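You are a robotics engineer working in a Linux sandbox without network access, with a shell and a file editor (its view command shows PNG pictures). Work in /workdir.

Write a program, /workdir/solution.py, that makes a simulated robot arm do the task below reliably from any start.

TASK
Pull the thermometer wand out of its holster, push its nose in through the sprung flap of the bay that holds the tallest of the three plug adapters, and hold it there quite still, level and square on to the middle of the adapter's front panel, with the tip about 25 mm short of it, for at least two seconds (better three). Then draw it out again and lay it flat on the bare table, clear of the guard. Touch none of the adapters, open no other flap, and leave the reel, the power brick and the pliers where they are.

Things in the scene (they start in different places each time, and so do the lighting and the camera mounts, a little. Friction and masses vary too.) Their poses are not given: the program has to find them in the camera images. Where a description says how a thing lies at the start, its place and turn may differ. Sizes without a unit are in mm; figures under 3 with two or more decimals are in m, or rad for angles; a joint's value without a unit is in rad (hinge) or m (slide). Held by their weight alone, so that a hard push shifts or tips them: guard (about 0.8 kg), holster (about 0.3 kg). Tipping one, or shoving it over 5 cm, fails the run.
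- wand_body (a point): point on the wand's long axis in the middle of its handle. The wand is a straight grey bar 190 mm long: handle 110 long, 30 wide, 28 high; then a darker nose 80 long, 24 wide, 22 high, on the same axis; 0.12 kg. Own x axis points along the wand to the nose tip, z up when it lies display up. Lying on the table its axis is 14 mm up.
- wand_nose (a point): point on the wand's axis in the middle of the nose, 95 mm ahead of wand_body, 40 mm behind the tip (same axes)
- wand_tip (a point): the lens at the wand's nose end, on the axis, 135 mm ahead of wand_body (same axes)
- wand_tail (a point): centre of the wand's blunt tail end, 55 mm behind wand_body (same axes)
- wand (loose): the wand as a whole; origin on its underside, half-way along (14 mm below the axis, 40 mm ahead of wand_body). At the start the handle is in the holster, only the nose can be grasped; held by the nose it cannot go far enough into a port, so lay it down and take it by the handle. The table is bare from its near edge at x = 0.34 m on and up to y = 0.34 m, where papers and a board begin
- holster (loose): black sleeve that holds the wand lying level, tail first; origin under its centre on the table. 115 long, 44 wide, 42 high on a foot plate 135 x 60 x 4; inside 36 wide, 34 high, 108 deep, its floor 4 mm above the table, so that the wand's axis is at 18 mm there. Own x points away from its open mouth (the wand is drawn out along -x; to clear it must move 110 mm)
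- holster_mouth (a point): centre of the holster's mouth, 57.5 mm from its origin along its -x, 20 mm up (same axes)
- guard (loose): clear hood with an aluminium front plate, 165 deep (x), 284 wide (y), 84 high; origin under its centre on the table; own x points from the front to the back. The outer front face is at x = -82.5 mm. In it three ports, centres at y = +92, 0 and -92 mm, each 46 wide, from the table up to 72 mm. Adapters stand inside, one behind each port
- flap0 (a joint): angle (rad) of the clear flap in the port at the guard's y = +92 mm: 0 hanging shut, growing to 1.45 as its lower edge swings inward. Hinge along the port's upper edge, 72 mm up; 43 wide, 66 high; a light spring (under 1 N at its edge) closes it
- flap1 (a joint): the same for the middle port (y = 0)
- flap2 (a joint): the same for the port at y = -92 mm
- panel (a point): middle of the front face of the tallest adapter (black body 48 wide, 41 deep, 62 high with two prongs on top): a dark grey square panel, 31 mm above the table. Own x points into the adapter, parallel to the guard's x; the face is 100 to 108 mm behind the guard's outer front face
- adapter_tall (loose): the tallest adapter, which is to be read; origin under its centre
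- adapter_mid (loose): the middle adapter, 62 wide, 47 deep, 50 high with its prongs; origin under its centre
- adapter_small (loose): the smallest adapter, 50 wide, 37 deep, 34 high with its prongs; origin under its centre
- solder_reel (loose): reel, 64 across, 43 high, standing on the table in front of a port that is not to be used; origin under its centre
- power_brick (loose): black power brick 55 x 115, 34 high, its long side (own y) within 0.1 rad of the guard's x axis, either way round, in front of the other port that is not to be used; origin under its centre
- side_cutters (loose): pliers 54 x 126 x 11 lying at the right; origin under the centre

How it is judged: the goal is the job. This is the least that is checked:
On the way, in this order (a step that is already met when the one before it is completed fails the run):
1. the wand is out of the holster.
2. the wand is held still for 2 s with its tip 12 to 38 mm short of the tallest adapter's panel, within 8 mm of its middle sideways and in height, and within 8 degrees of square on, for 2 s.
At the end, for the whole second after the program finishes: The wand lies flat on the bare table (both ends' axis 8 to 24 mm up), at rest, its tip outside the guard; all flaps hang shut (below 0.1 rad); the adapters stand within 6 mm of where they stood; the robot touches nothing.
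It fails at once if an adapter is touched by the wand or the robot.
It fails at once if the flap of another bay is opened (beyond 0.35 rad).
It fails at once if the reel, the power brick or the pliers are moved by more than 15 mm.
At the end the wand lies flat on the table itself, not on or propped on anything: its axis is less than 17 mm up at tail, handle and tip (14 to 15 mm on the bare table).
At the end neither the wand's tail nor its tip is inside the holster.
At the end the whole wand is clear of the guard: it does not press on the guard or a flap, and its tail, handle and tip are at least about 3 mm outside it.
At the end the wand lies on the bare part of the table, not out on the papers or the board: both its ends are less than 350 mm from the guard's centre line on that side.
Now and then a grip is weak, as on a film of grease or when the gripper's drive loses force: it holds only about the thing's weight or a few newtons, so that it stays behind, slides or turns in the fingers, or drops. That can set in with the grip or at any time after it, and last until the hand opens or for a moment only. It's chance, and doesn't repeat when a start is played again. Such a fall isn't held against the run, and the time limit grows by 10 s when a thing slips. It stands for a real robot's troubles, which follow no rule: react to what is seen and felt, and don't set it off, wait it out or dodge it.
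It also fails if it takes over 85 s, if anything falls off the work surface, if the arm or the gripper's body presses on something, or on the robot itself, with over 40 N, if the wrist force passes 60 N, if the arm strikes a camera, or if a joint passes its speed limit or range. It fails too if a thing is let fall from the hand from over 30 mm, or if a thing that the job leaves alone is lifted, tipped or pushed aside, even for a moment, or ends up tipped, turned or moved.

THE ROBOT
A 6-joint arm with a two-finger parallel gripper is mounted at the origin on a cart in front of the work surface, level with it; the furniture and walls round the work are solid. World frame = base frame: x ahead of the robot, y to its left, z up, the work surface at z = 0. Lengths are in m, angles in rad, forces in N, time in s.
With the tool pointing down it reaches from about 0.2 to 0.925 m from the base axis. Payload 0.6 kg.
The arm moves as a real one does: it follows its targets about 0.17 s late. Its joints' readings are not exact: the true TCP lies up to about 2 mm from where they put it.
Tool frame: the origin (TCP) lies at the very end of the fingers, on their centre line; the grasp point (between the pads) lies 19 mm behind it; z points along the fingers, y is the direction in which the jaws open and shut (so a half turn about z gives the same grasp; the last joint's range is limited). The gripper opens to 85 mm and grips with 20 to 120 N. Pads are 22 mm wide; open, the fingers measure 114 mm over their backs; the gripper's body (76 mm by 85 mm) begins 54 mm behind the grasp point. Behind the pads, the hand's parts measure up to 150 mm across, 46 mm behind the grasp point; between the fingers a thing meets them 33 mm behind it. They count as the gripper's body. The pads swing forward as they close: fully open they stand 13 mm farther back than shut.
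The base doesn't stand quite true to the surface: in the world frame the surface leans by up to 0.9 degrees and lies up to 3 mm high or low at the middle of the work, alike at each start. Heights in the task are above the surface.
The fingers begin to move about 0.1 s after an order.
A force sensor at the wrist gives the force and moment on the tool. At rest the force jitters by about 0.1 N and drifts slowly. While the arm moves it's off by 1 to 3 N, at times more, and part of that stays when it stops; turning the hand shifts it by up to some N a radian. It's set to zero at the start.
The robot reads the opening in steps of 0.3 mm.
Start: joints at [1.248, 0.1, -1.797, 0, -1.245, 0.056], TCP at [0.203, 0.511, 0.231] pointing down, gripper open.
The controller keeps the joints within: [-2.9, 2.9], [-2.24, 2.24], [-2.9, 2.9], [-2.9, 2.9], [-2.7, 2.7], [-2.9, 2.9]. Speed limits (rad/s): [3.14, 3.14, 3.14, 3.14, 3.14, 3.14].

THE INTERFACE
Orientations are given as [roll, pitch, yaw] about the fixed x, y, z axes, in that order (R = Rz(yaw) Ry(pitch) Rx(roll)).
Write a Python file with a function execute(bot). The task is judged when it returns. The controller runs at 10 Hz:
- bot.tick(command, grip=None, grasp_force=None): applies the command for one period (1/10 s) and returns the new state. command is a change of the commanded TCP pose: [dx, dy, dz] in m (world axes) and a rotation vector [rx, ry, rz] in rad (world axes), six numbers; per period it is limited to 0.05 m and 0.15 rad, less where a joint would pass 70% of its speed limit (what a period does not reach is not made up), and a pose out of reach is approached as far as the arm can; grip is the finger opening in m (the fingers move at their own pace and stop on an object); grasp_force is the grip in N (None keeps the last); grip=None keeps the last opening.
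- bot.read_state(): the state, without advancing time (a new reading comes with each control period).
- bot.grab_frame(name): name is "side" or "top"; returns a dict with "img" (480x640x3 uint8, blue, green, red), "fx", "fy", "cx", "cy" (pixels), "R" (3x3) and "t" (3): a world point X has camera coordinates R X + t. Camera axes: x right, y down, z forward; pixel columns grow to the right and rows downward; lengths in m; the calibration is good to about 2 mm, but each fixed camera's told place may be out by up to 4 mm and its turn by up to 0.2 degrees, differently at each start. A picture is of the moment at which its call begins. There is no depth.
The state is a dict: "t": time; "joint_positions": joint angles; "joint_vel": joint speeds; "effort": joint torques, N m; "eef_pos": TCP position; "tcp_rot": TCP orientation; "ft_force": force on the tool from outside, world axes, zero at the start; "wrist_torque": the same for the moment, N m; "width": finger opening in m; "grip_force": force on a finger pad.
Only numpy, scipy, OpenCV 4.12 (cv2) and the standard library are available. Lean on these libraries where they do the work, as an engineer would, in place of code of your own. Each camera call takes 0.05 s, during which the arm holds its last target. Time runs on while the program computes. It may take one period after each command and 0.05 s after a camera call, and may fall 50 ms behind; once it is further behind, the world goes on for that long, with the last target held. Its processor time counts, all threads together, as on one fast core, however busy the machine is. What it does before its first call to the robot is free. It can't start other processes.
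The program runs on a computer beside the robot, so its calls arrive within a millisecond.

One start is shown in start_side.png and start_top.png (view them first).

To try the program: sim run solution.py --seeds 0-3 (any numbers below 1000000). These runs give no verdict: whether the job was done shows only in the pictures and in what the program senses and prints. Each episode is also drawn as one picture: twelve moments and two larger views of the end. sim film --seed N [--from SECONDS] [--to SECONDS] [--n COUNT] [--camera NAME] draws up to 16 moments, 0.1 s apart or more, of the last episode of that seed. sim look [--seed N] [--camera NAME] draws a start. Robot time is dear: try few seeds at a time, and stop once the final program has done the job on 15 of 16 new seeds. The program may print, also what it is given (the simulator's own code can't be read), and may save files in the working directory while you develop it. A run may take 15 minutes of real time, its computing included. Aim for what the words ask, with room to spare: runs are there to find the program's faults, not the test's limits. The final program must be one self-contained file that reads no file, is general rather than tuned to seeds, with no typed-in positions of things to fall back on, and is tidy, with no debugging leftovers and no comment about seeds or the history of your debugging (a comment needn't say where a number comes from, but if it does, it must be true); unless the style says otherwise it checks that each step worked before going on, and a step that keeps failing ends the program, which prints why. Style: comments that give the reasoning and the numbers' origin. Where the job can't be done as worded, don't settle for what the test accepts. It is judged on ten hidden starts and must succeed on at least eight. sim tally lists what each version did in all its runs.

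View /workdir/start_side.png

View /workdir/start_top.png

```bash
cd /workdir; ls -la; sim --help; sim run --help; sim look --help; sim film --help; nproc; python3 -c "import scipy, cv2, numpy; print(scipy.__version__, numpy.__version__)"; python3 -c "import matplotlib"
```

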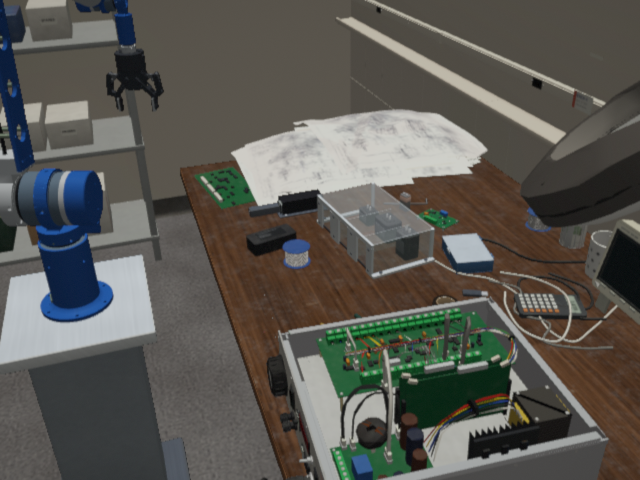

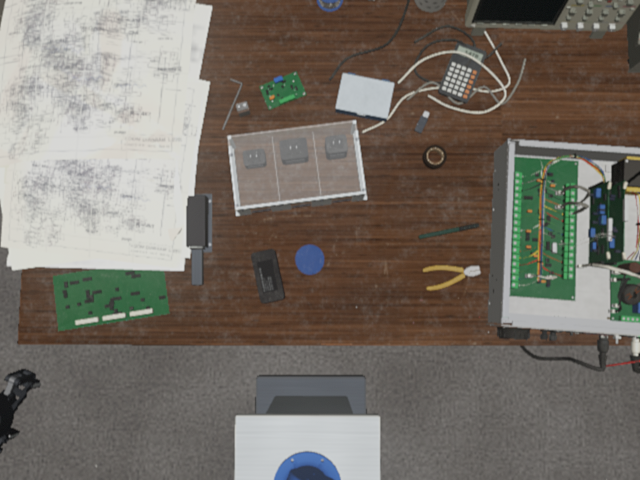

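```text
total 780
drwxr-xr-x  3 agent agent   4096 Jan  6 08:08 .
drwxr-xr-x 23 root  root    4096 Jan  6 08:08 ..
drwxr-xr-x  2 agent agent   4096 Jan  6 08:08 pics
-rw-r--r--  1 agent agent 391338 Jan  1  1970 start_side.png
-rw-r--r--  1 agent agent 390893 Jan  1  1970 start_top.png
usage: sim [-h] {run,look,film,tally} ...

positional arguments:
  {run,look,film,tally}

options:
  -h, --help            show this help message and exit
usage: sim run [-h] [--seeds SEEDS] [--film] program

positional arguments:
  program

options:
  -h, --help     show this help message and exit
  --seeds SEEDS
  --film
usage: sim look [-h] [--seed SEED] [--camera CAMERA]

options:
  -h, --help       show this help message and exit
  --seed SEED
  --camera CAMERA
usage: sim film [-h] [--seed SEED] [--from START] [--to STOP] [--n N]
                [--camera CAMERA]

options:
  -h, --help       show this help message and exit
  --seed SEED
  --from START
  --to STOP
  --n N
  --camera CAMERA
4
1.16.1 2.3.5
Traceback (most recent call last):
  File "<string>", line 1, in <module>
    import matplotlib
ModuleNotFoundError: No module named 'matplotlib'
```

```bash
cd /workdir; mkdir -p data; cat > cap.py <<'E'
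import pickle, numpy as np, os, glob
def execute(bot):
    s=bot.read_state()
    f={n:bot.grab_frame(n) for n in("top","side")}
    f2={n:bot.grab_frame(n) for n in("top","side")}
    k=len(glob.glob('/workdir/data/cap*.pkl'))
    import time
    pickle.dump((s,f,f2),open('/workdir/data/cap_%d.pkl'%(time.time_ns()),'wb'))
    print(s)
    for n in f: print(n,{k:v for k,v in f[n].items() if k!='img'}, -np.array(f[n]['R']).T@f[n]['t'])
E
time sim run cap.py --seeds 0-1; sim look --seed 2; ls pics data
```

```text
seed 0: ran (1.5 s)
  peaks (forces smoothed over 0.04 s; joint_speed as a share of its limit): {'wrist_N': 0.02, 'joint_speed': 0.0}
  printed:
    {'t': 0.0, 'joint_positions': array([ 1.24837669e+00,  9.98021706e-02, -1.79838892e+00,  6.97477067e-05,
           -1.24474381e+00,  5.63422371e-02]), 'joint_vel': array([ 0.00152115, -0.00112151, -0.00316994, -0.0018495 , -0.00265663,
            0.00088586]), 'effort': array([ 3.90089070e-02, -1.88981084e+01,  1.40194406e+01, -4.60054768e-01,
            1.62687552e-02,  7.30313169e-03]), 'eef_pos': array([0.20316295, 0.51042408, 0.23065989]), 'tcp_rot': array([3.14158301e+00, 1.34383105e-03, 1.19201206e+00]), 'ft_force': array([0., 0., 0.]), 'wrist_torque': array([-2.87080981e-05, -4.03932112e-04,  2.44342735e-04]), 'grip_force': 0.0, 'width': 0.08526399999999999}
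    top {'fx': 614.067821889135, 'fy': 614.067821889135, 'cx': 314.5160306792448, 'cy': 238.15678815131164, 'R': array([[ 0.00405468, -0.99996366,  0.00749909],
           [-0.99028116, -0.00505774, -0.13898794],
           [ 0.13902081, -0.00686265, -0.99026568]]), 't': array([-0.01045146,  0.56080761,  1.31038272])} [0.37322911 0.00137804 1.37565091]
    side {'fx': 654.3754003346265, 'fy': 654.3754003346265, 'cx': 319.562379125074, 'cy': 230.03884478242483, 'R': array([[ 0.95182289, -0.30618707, -0.01681258],
           [-0.16834723, -0.47593058, -0.8632203 ],
           [ 0.25630528,  0.82446319, -0.50454737]]), 't': array([-0.52229642,  0.14088421,  1.41569166])} [ 0.15800191 -1.26005497  0.82711647]
seed 1: ran (1.5 s)
  peaks (forces smoothed over 0.04 s; joint_speed as a share of its limit): {'wrist_N': 0.02, 'joint_speed': 0.0}
  printed:
    {'t': 0.0, 'joint_positions': array([ 1.24840362e+00,  9.98268462e-02, -1.79842647e+00,  4.29466169e-05,
           -1.24473620e+00,  5.64134557e-02]), 'joint_vel': array([-0.00035646,  0.00020207, -0.00276948, -0.00083247,  0.00256817,
            0.00325498]), 'effort': array([ 4.29658448e-02, -1.89220359e+01,  1.40284717e+01, -4.57344942e-01,
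            3.64324298e-02,  1.69965472e-02]), 'eef_pos': array([0.20315155, 0.51041237, 0.23062853]), 'tcp_rot': array([3.14155449e+00, 1.39693125e-03, 1.19197635e+00]), 'ft_force': array([0., 0., 0.]), 'wrist_torque': array([0.0046818 , 0.00312102, 0.00176415]), 'grip_force': 0.0, 'width': 0.08526399999999999}
    top {'fx': 614.067821889135, 'fy': 614.067821889135, 'cx': 314.5160306792448, 'cy': 238.15678815131164, 'R': array([[-0.01927793, -0.99975318,  0.01104237],
           [-0.99324396,  0.017886  , -0.11465827],
           [ 0.11443247, -0.01317814, -0.99334362]]), 't': array([-0.01800089,  0.53052931,  1.32057937])} [ 0.37548085 -0.01008272  1.37281744]
    side {'fx': 654.3754003346265, 'fy': 654.3754003346265, 'cx': 319.562379125074, 'cy': 230.03884478242483, 'R': array([[ 0.95650614, -0.29163763, -0.00659556],
           [-0.15979233, -0.50489916, -0.84825895],
           [ 0.24405414,  0.81241882, -0.5295406 ]]), 't': array([-0.52819992,  0.11560494,  1.4266774 ])} [ 0.17551272 -1.2547337   0.85006276]
2 run
picture: /workdir/pics/look_1.png
data:
cap_1799222939672118065.pkl
cap_1799222939689438767.pkl

pics:
look_1.png

real	0m5.558s
user	0m0.020s
sys	0m0.008s
```

View /workdir/pics/look_1.png

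```bash
cd /workdir; sim run cap.py --seeds 2-11 | grep -E "^    (top|side)|\]\]" | grep -o "} \[.*"; cat > view.py <<'E'
import pickle,glob,cv2,numpy as np
fs=sorted(glob.glob('data/cap*.pkl'))
for cam,(x0,y0,x1,y1) in(('top',(150,80,420,350)),('side',(200,140,500,320))):
  for b in range(0,len(fs),6):
    ims=[cv2.resize(pickle.load(open(f,'rb'))[1][cam]['img'][y0:y1,x0:x1],None,fx=2.2,fy=2.2,interpolation=cv2.INTER_CUBIC) for f in fs[b:b+6]]
    cv2.imwrite(f'data/{cam}{b}.png',np.vstack([np.hstack(ims[:3]),np.hstack(ims[3:])]))
E
python3 view.py
```

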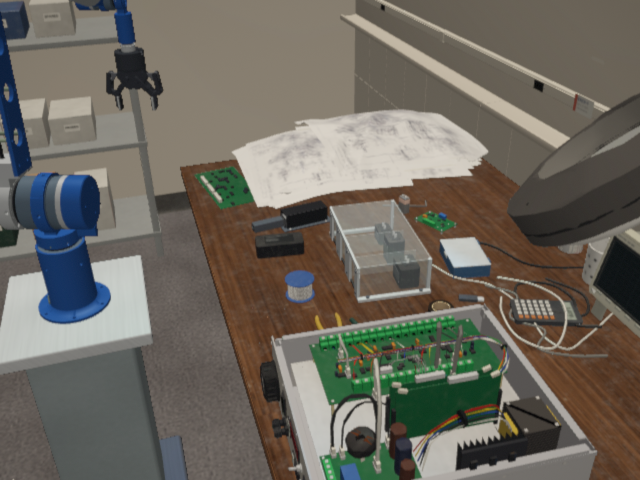

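```text
} [ 0.35998127 -0.01650947  1.39947578]
} [ 0.18004208 -1.26104629  0.8448326 ]
} [ 0.37546748 -0.01708479  1.39482818]
} [ 0.15765094 -1.26441543  0.84118233]
} [ 0.37695683 -0.01060824  1.37022184]
} [ 0.16556971 -1.25275811  0.85111131]
} [ 0.34969565 -0.01051683  1.40101483]
} [ 0.18858484 -1.26399003  0.833886  ]
} [ 0.35847216 -0.02896626  1.39690264]
} [ 0.16144108 -1.2676334   0.85098209]
} [3.76709803e-01 1.17608104e-03 1.36783862e+00]
} [ 0.15988328 -1.2804944   0.81955674]
} [ 0.34999182 -0.002894    1.39012842]
} [ 0.18622139 -1.24983351  0.84186027]
} [ 0.34525941 -0.01657367  1.39800331]
} [ 0.17609985 -1.27993291  0.835784  ]
} [ 0.36349126 -0.01341004  1.40278502]
} [ 0.1727751  -1.24153373  0.82555116]
} [ 0.35306223 -0.01249137  1.36992685]
} [ 0.16255455 -1.26253951  0.82999988]
```

View /workdir/data/top0.png

View /workdir/data/top6.png

View /workdir/data/side0.png

View /workdir/data/side6.png

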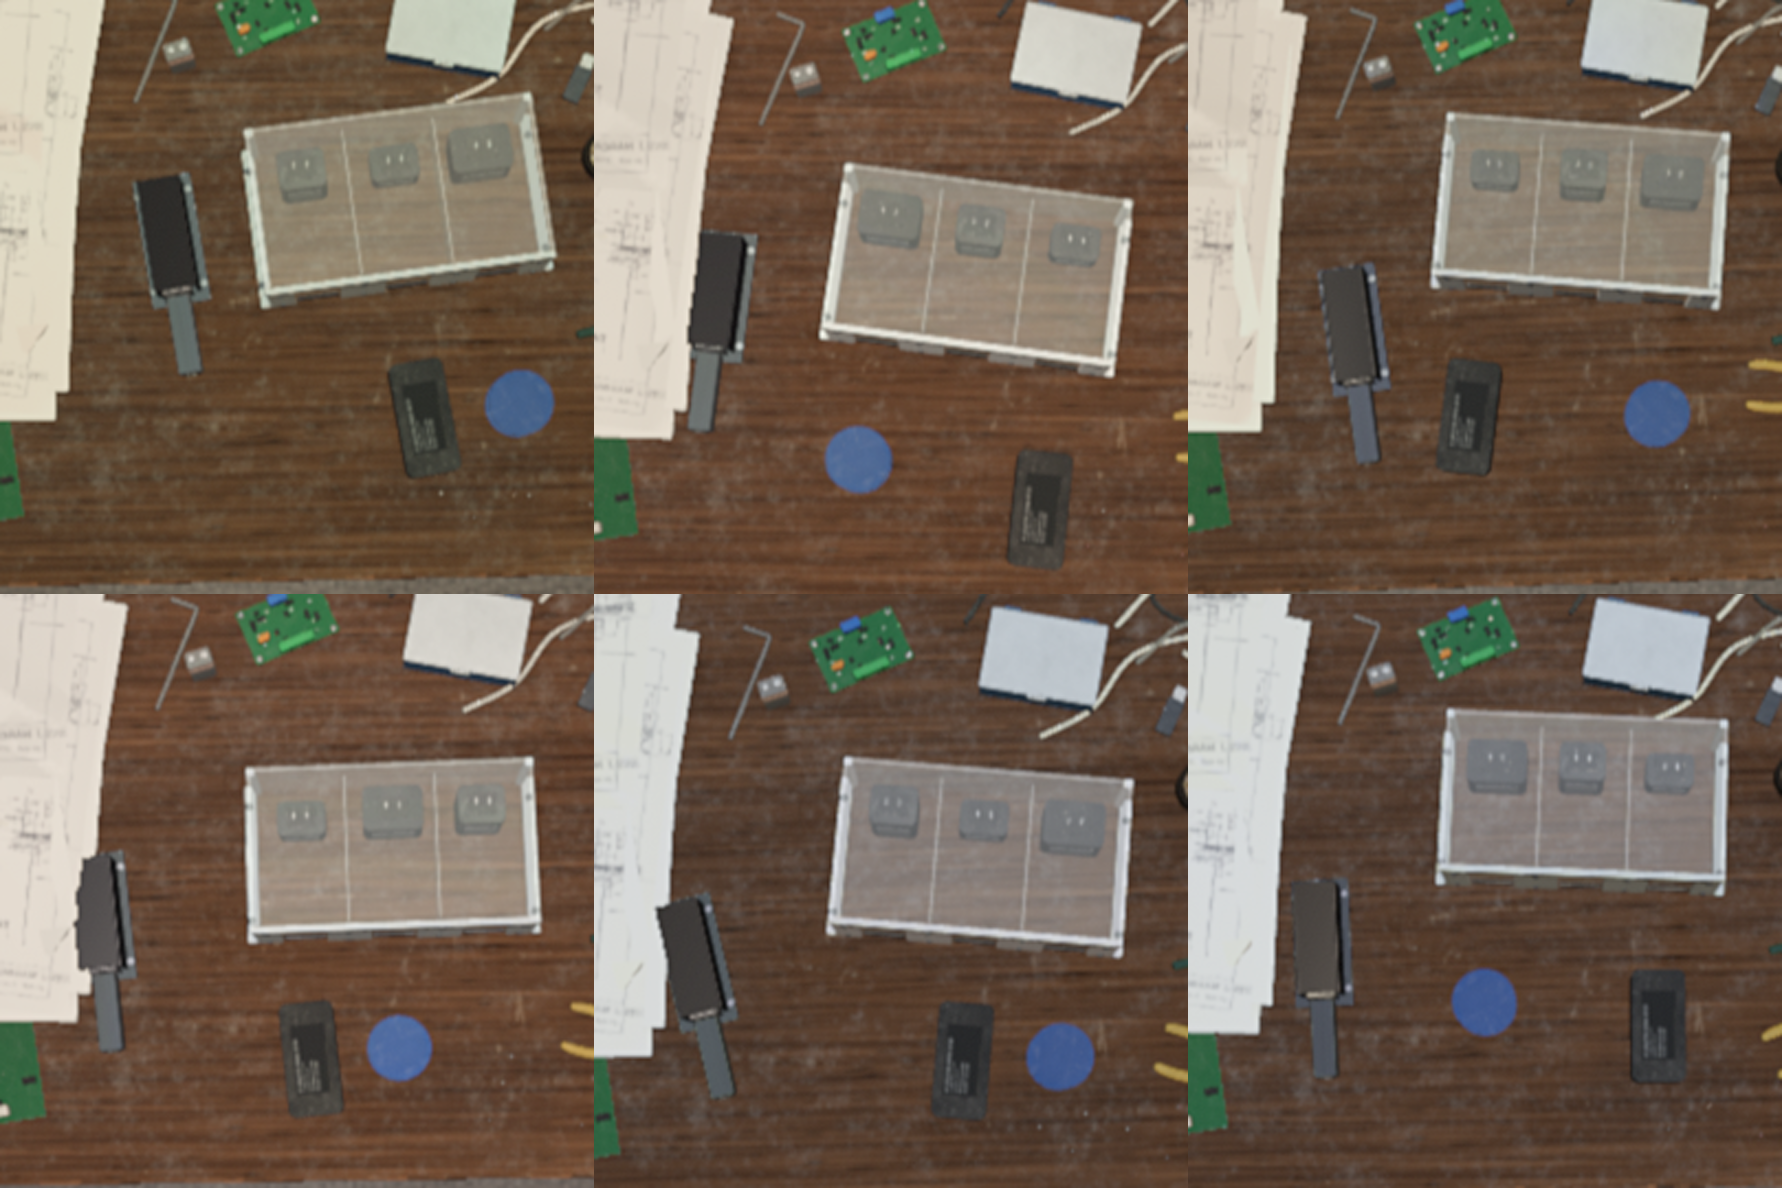

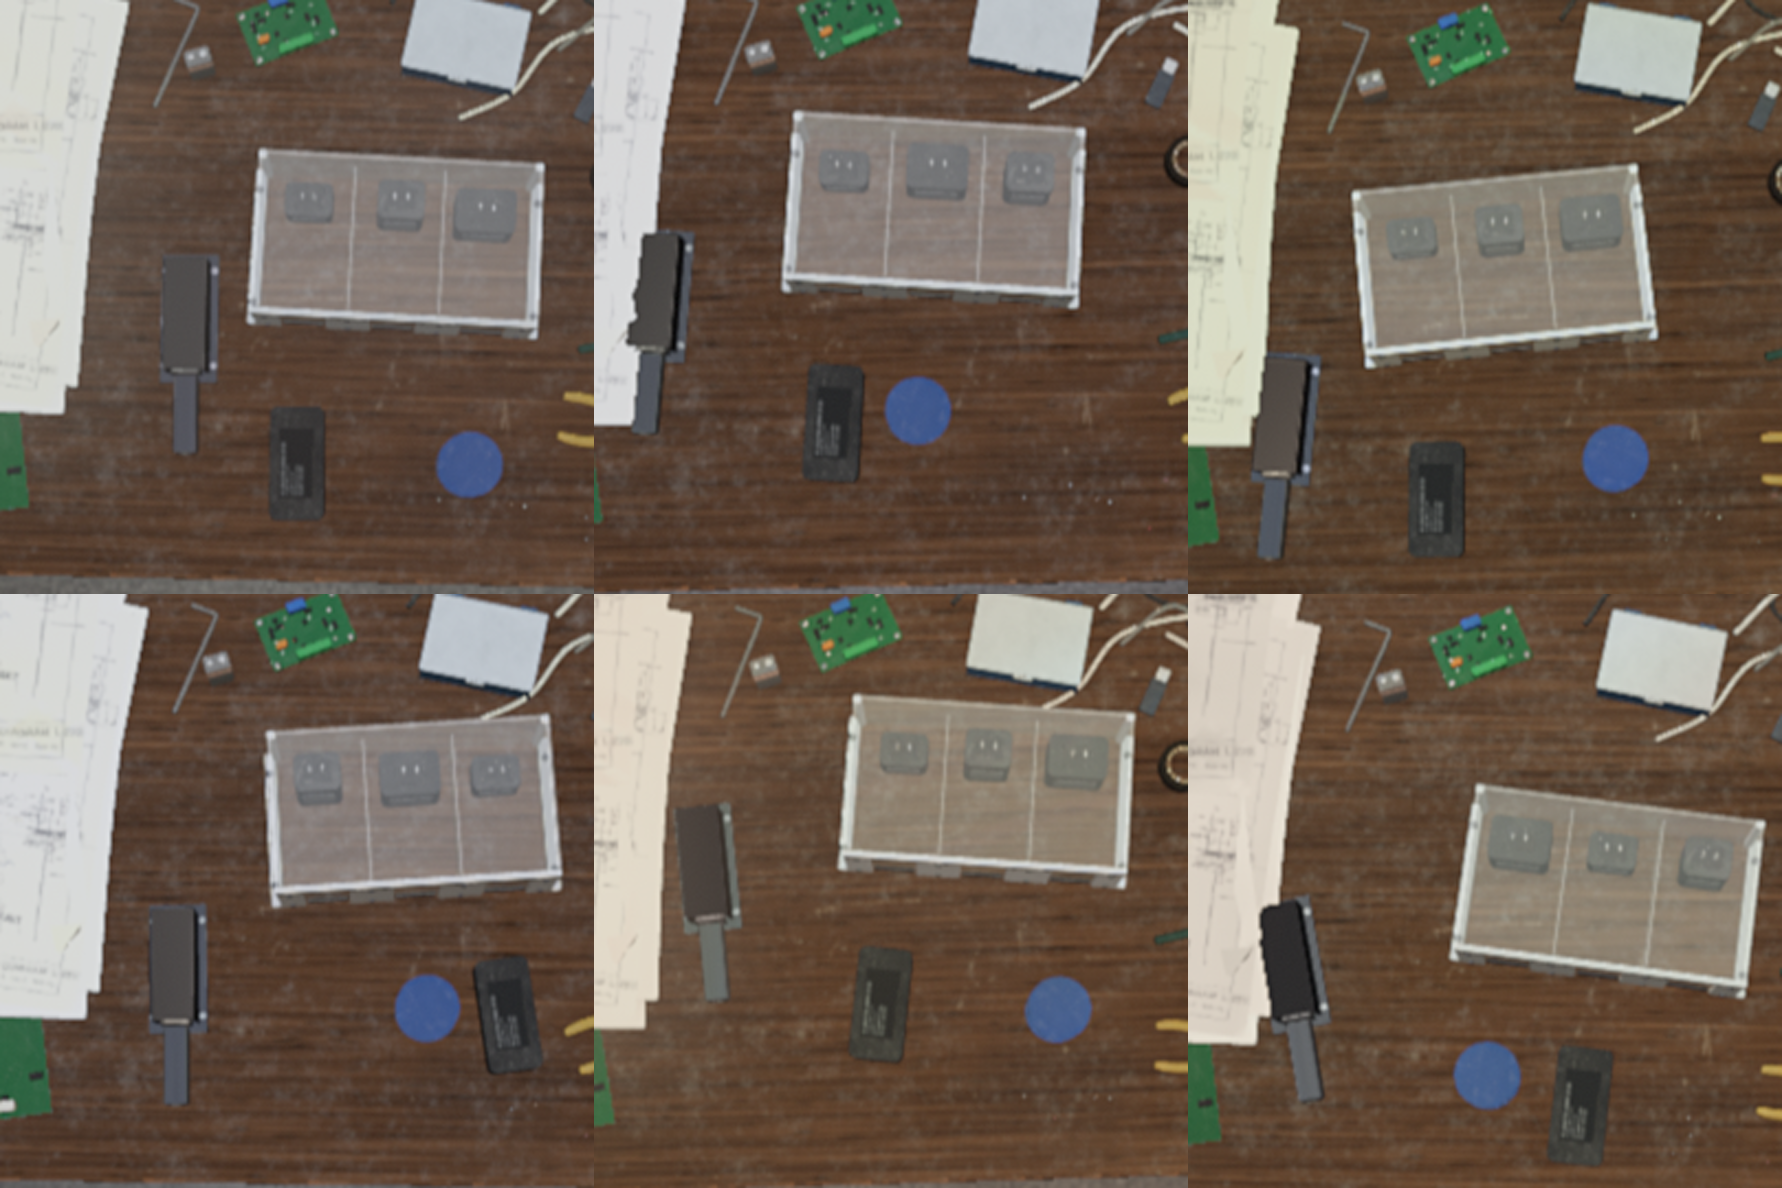

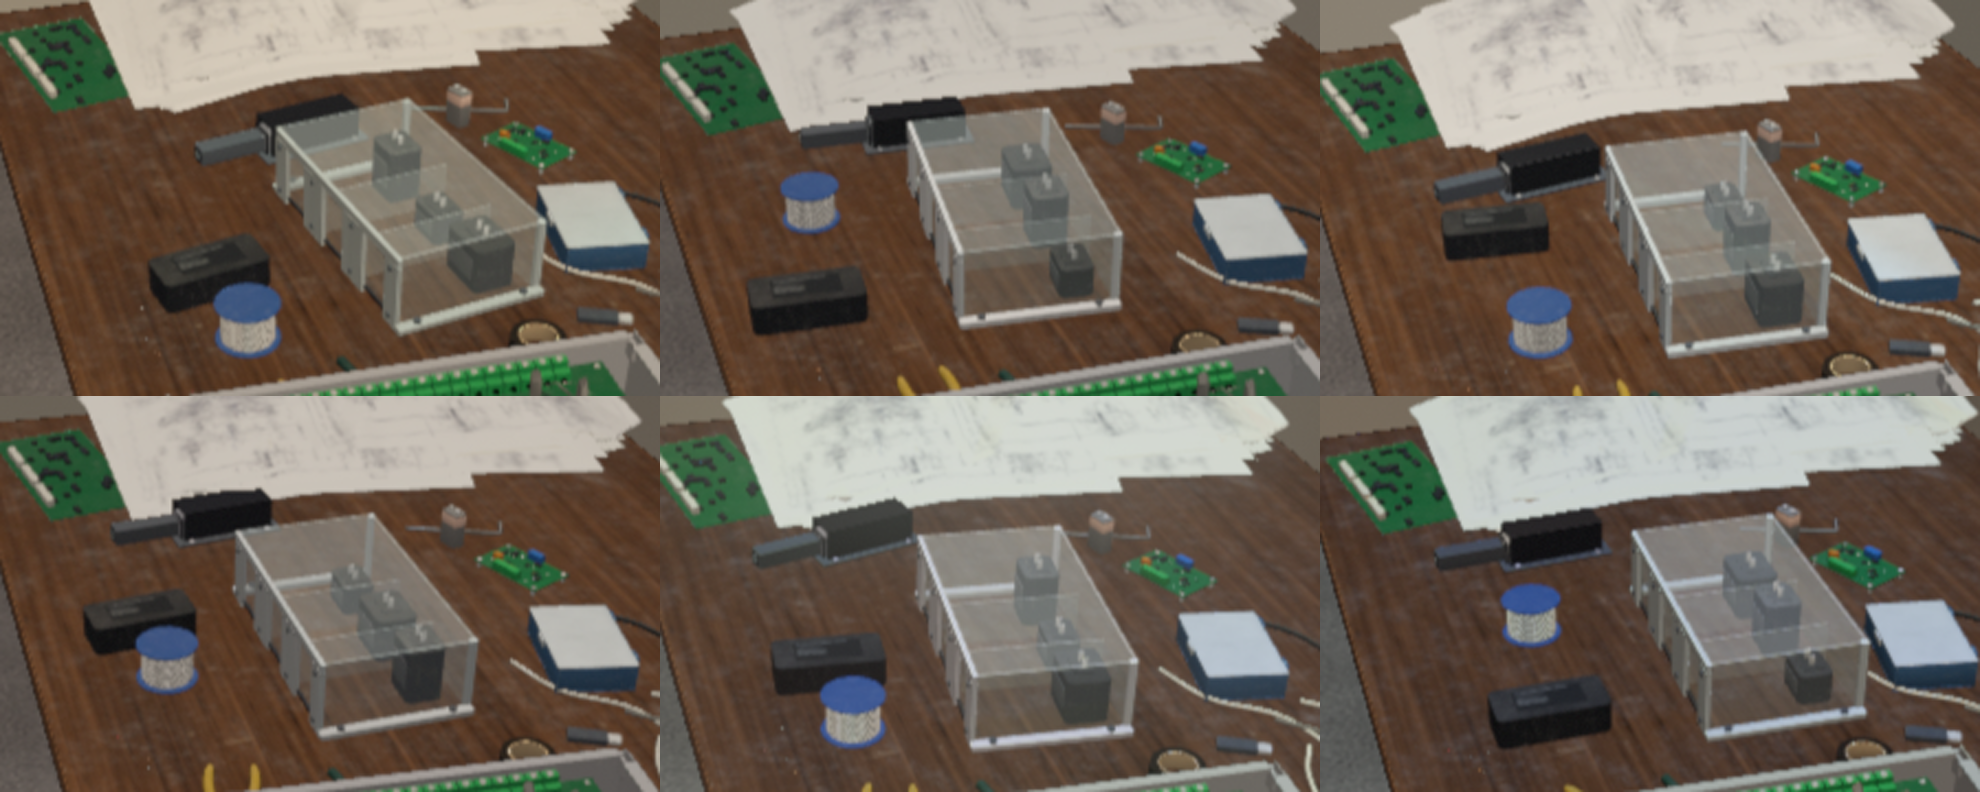

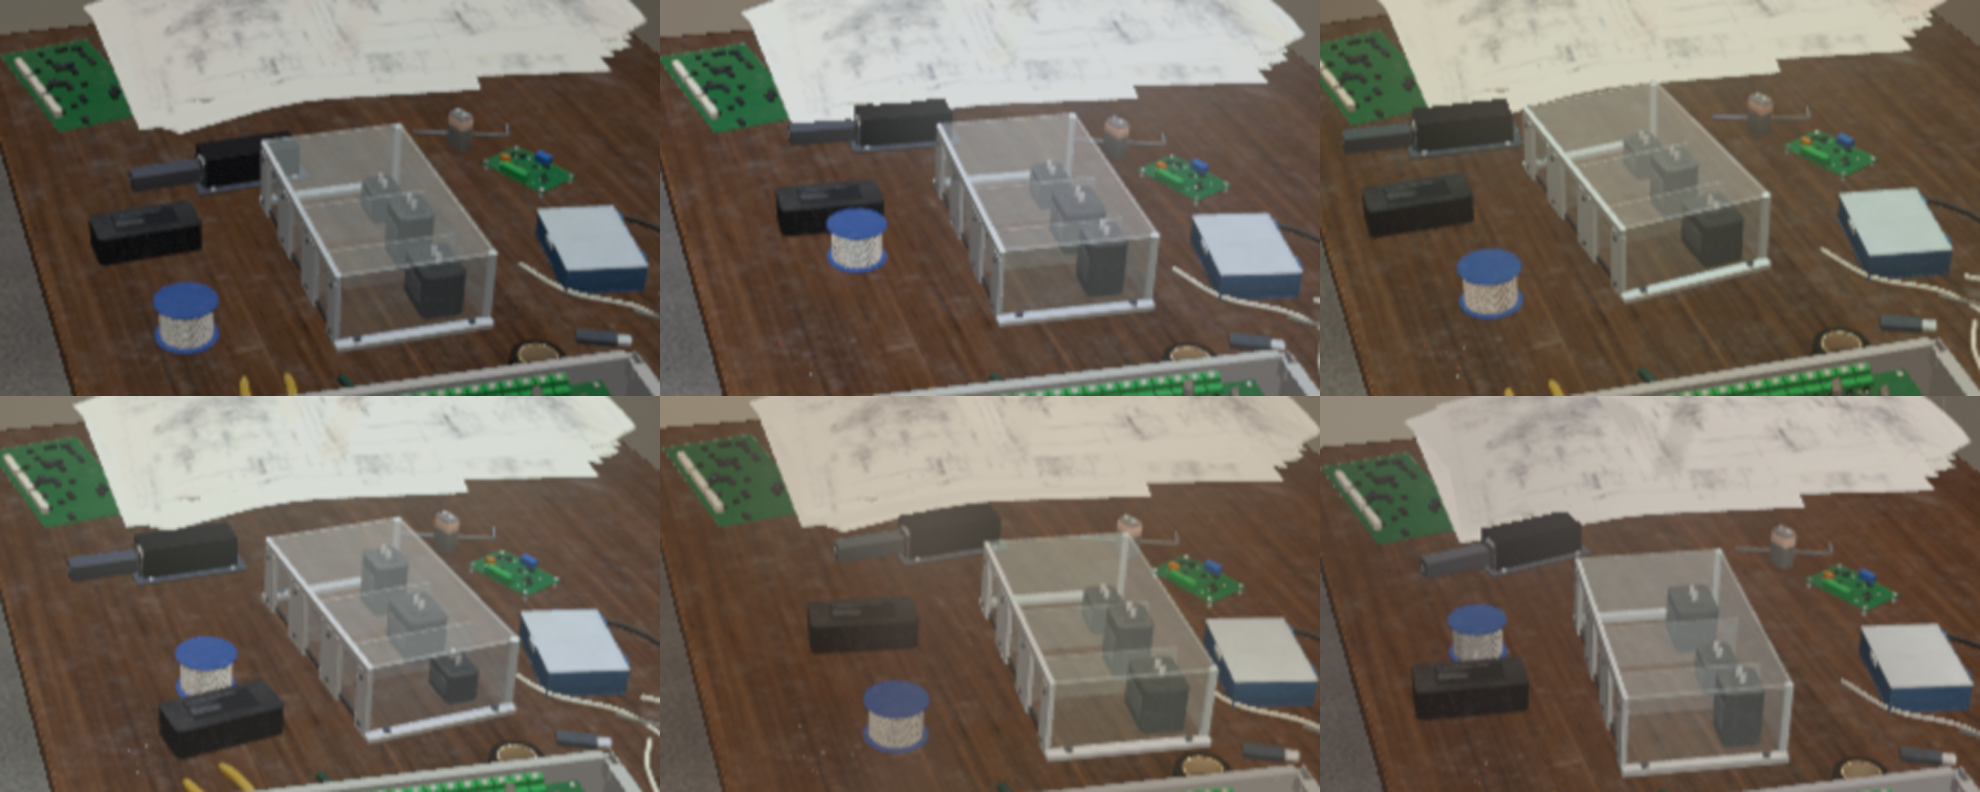

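```bash
cd /workdir; cat > v2.py <<'E'
import pickle,glob,cv2,numpy as np
fs=sorted(glob.glob('data/cap*.pkl'))
s,f,f2=pickle.load(open(fs[7],'rb'))
a=cv2.resize(f['top']['img'][120:310,155:385],None,fx=7,fy=7,interpolation=cv2.INTER_NEAREST)
cv2.imwrite('data/a.png',(255*(a/255.)**0.7).astype(np.uint8))
a=cv2.resize(f['side']['img'][175:295,245:440],None,fx=8,fy=8,interpolation=cv2.INTER_NEAREST)
cv2.imwrite('data/b.png',(255*(a/255.)**0.7).astype(np.uint8))
d=f['top']['img'].astype(float)-f2['top']['img']
print(d.std(),d.mean(),np.abs(d).max())
for k in range(12):
    s,f,f2=pickle.load(open(fs[k],'rb'))
    print(k,np.median(f['top']['img'][300:340,200:400].reshape(-1,3),0),np.median(f['top']['img'][50:200,20:150].reshape(-1,3),0), np.median(f['side']['img'][290:310,240:300].reshape(-1,3),0))
s,f,f2=pickle.load(open(fs[7],'rb'))
np.set_printoptions(linewidth=200)
print(f['top']['img'][255,165:190].T)
print(f['top']['img'][157,235:375].T)
E
python3 v2.py
```

View /workdir/data/a.png

View /workdir/data/b.png

```text
0.8012116045183295 -0.00026258680555555557 8.0
0 [45. 67. 92.] [186. 206. 215.] [39. 58. 84.]
1 [50. 69. 98.] [190. 203. 211.] [42. 59. 84.]
2 [47. 66. 90.] [189. 204. 210.] [45. 62. 89.]
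3 [50. 69. 99.] [193. 203. 212.] [41. 58. 84.]
4 [47. 60. 81.] [205. 208. 206.] [54. 64. 82.]
5 [48. 62. 83.] [203. 207. 203.] [46. 55. 73.]
6 [50. 63. 85.] [200. 206. 204.] [42. 54. 71.]
7 [46. 61. 85.] [209. 208. 207.] [49. 62. 84.]
8 [45. 63. 84.] [185. 207. 208.] [47. 64. 83.]
9 [48. 62. 84.] [203. 205. 203.] [50. 62. 82.]
10 [47. 67. 93.] [189. 205. 216.] [46. 62. 84.]
11 [48. 66. 89.] [192. 204. 212.] [43. 57. 80.]
[[218 219 222 216 150  91  90  93  92  93  90  92  94  91  78  48  42  50  52  49  49  49  49  50  56]
 [217 218 221 216 149  84  82  85  85  86  83  84  85  85  76  49  51  63  65  62  62  63  62  63  68]
 [216 217 220 214 146  80  78  82  81  81  79  80  82  81  72  50  65  84  86  84  84  85  85  85  89]]
[[ 51  43  36 116 199 213 195 190 186 151 122 121 123 121 120 118 117 120 122 123 122 121 120 118 118 119 118 117 118 118 119 123 120 117 118 122 124 122 122 116 115 118 120 120 122 123 123 126 135
  153 150 130 123 125 124 121 118 119 121 120 120 120 121 122 121 121 119 119 119 118 118 118 119 119 120 120 122 122 119 118 119 118 119 118 119 119 120 120 121 121 126 146 147 125 116 115 118 121
  123 125 124 111 110 123 130 131 125 121 120 127 147 139 124 119 120 130 155 147 127 122 123 125 126 124 118 115 116 116 116 115 113 125 160 173 149 153 169 130  65  36]
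 [ 62  54  48 118 198 210 192 187 183 152 126 125 128 126 124 122 122 120 120 122 120 119 118 117 116 117 116 115 116 117 118 122 117 115 115 120 121 120 120 114 117 124 126 125 127 127 127 130 138
  156 154 134 128 130 130 127 123 118 119 118 119 118 118 119 119 119 117 117 117 116 116 116 118 118 119 117 120 120 118 116 116 115 117 115 117 122 126 126 127 127 132 151 152 131 123 122 124 127
  129 130 128 113 109 121 128 130 124 119 117 125 145 137 121 117 118 129 153 145 124 120 121 123 124 123 120 120 122 121 121 119 118 130 162 170 146 149 166 134  75  49]
 [ 81  75  69 122 195 206 187 183 179 152 135 136 137 136 135 134 132 122 119 120 120 118 117 115 115 117 115 113 115 115 116 121 116 114 115 119 120 119 118 114 122 134 137 136 137 138 138 139 146
  162 159 142 138 140 140 138 133 119 117 117 117 117 117 119 118 117 116 116 116 115 115 115 116 116 118 116 118 120 117 115 115 115 115 113 118 131 139 139 139 137 141 158 159 142 136 135 137 138
  139 140 136 117 109 120 126 129 123 118 116 124 144 136 120 116 117 128 152 144 123 119 121 123 123 123 126 131 133 132 131 130 129 136 161 167 143 146 163 136  89  72]]
```

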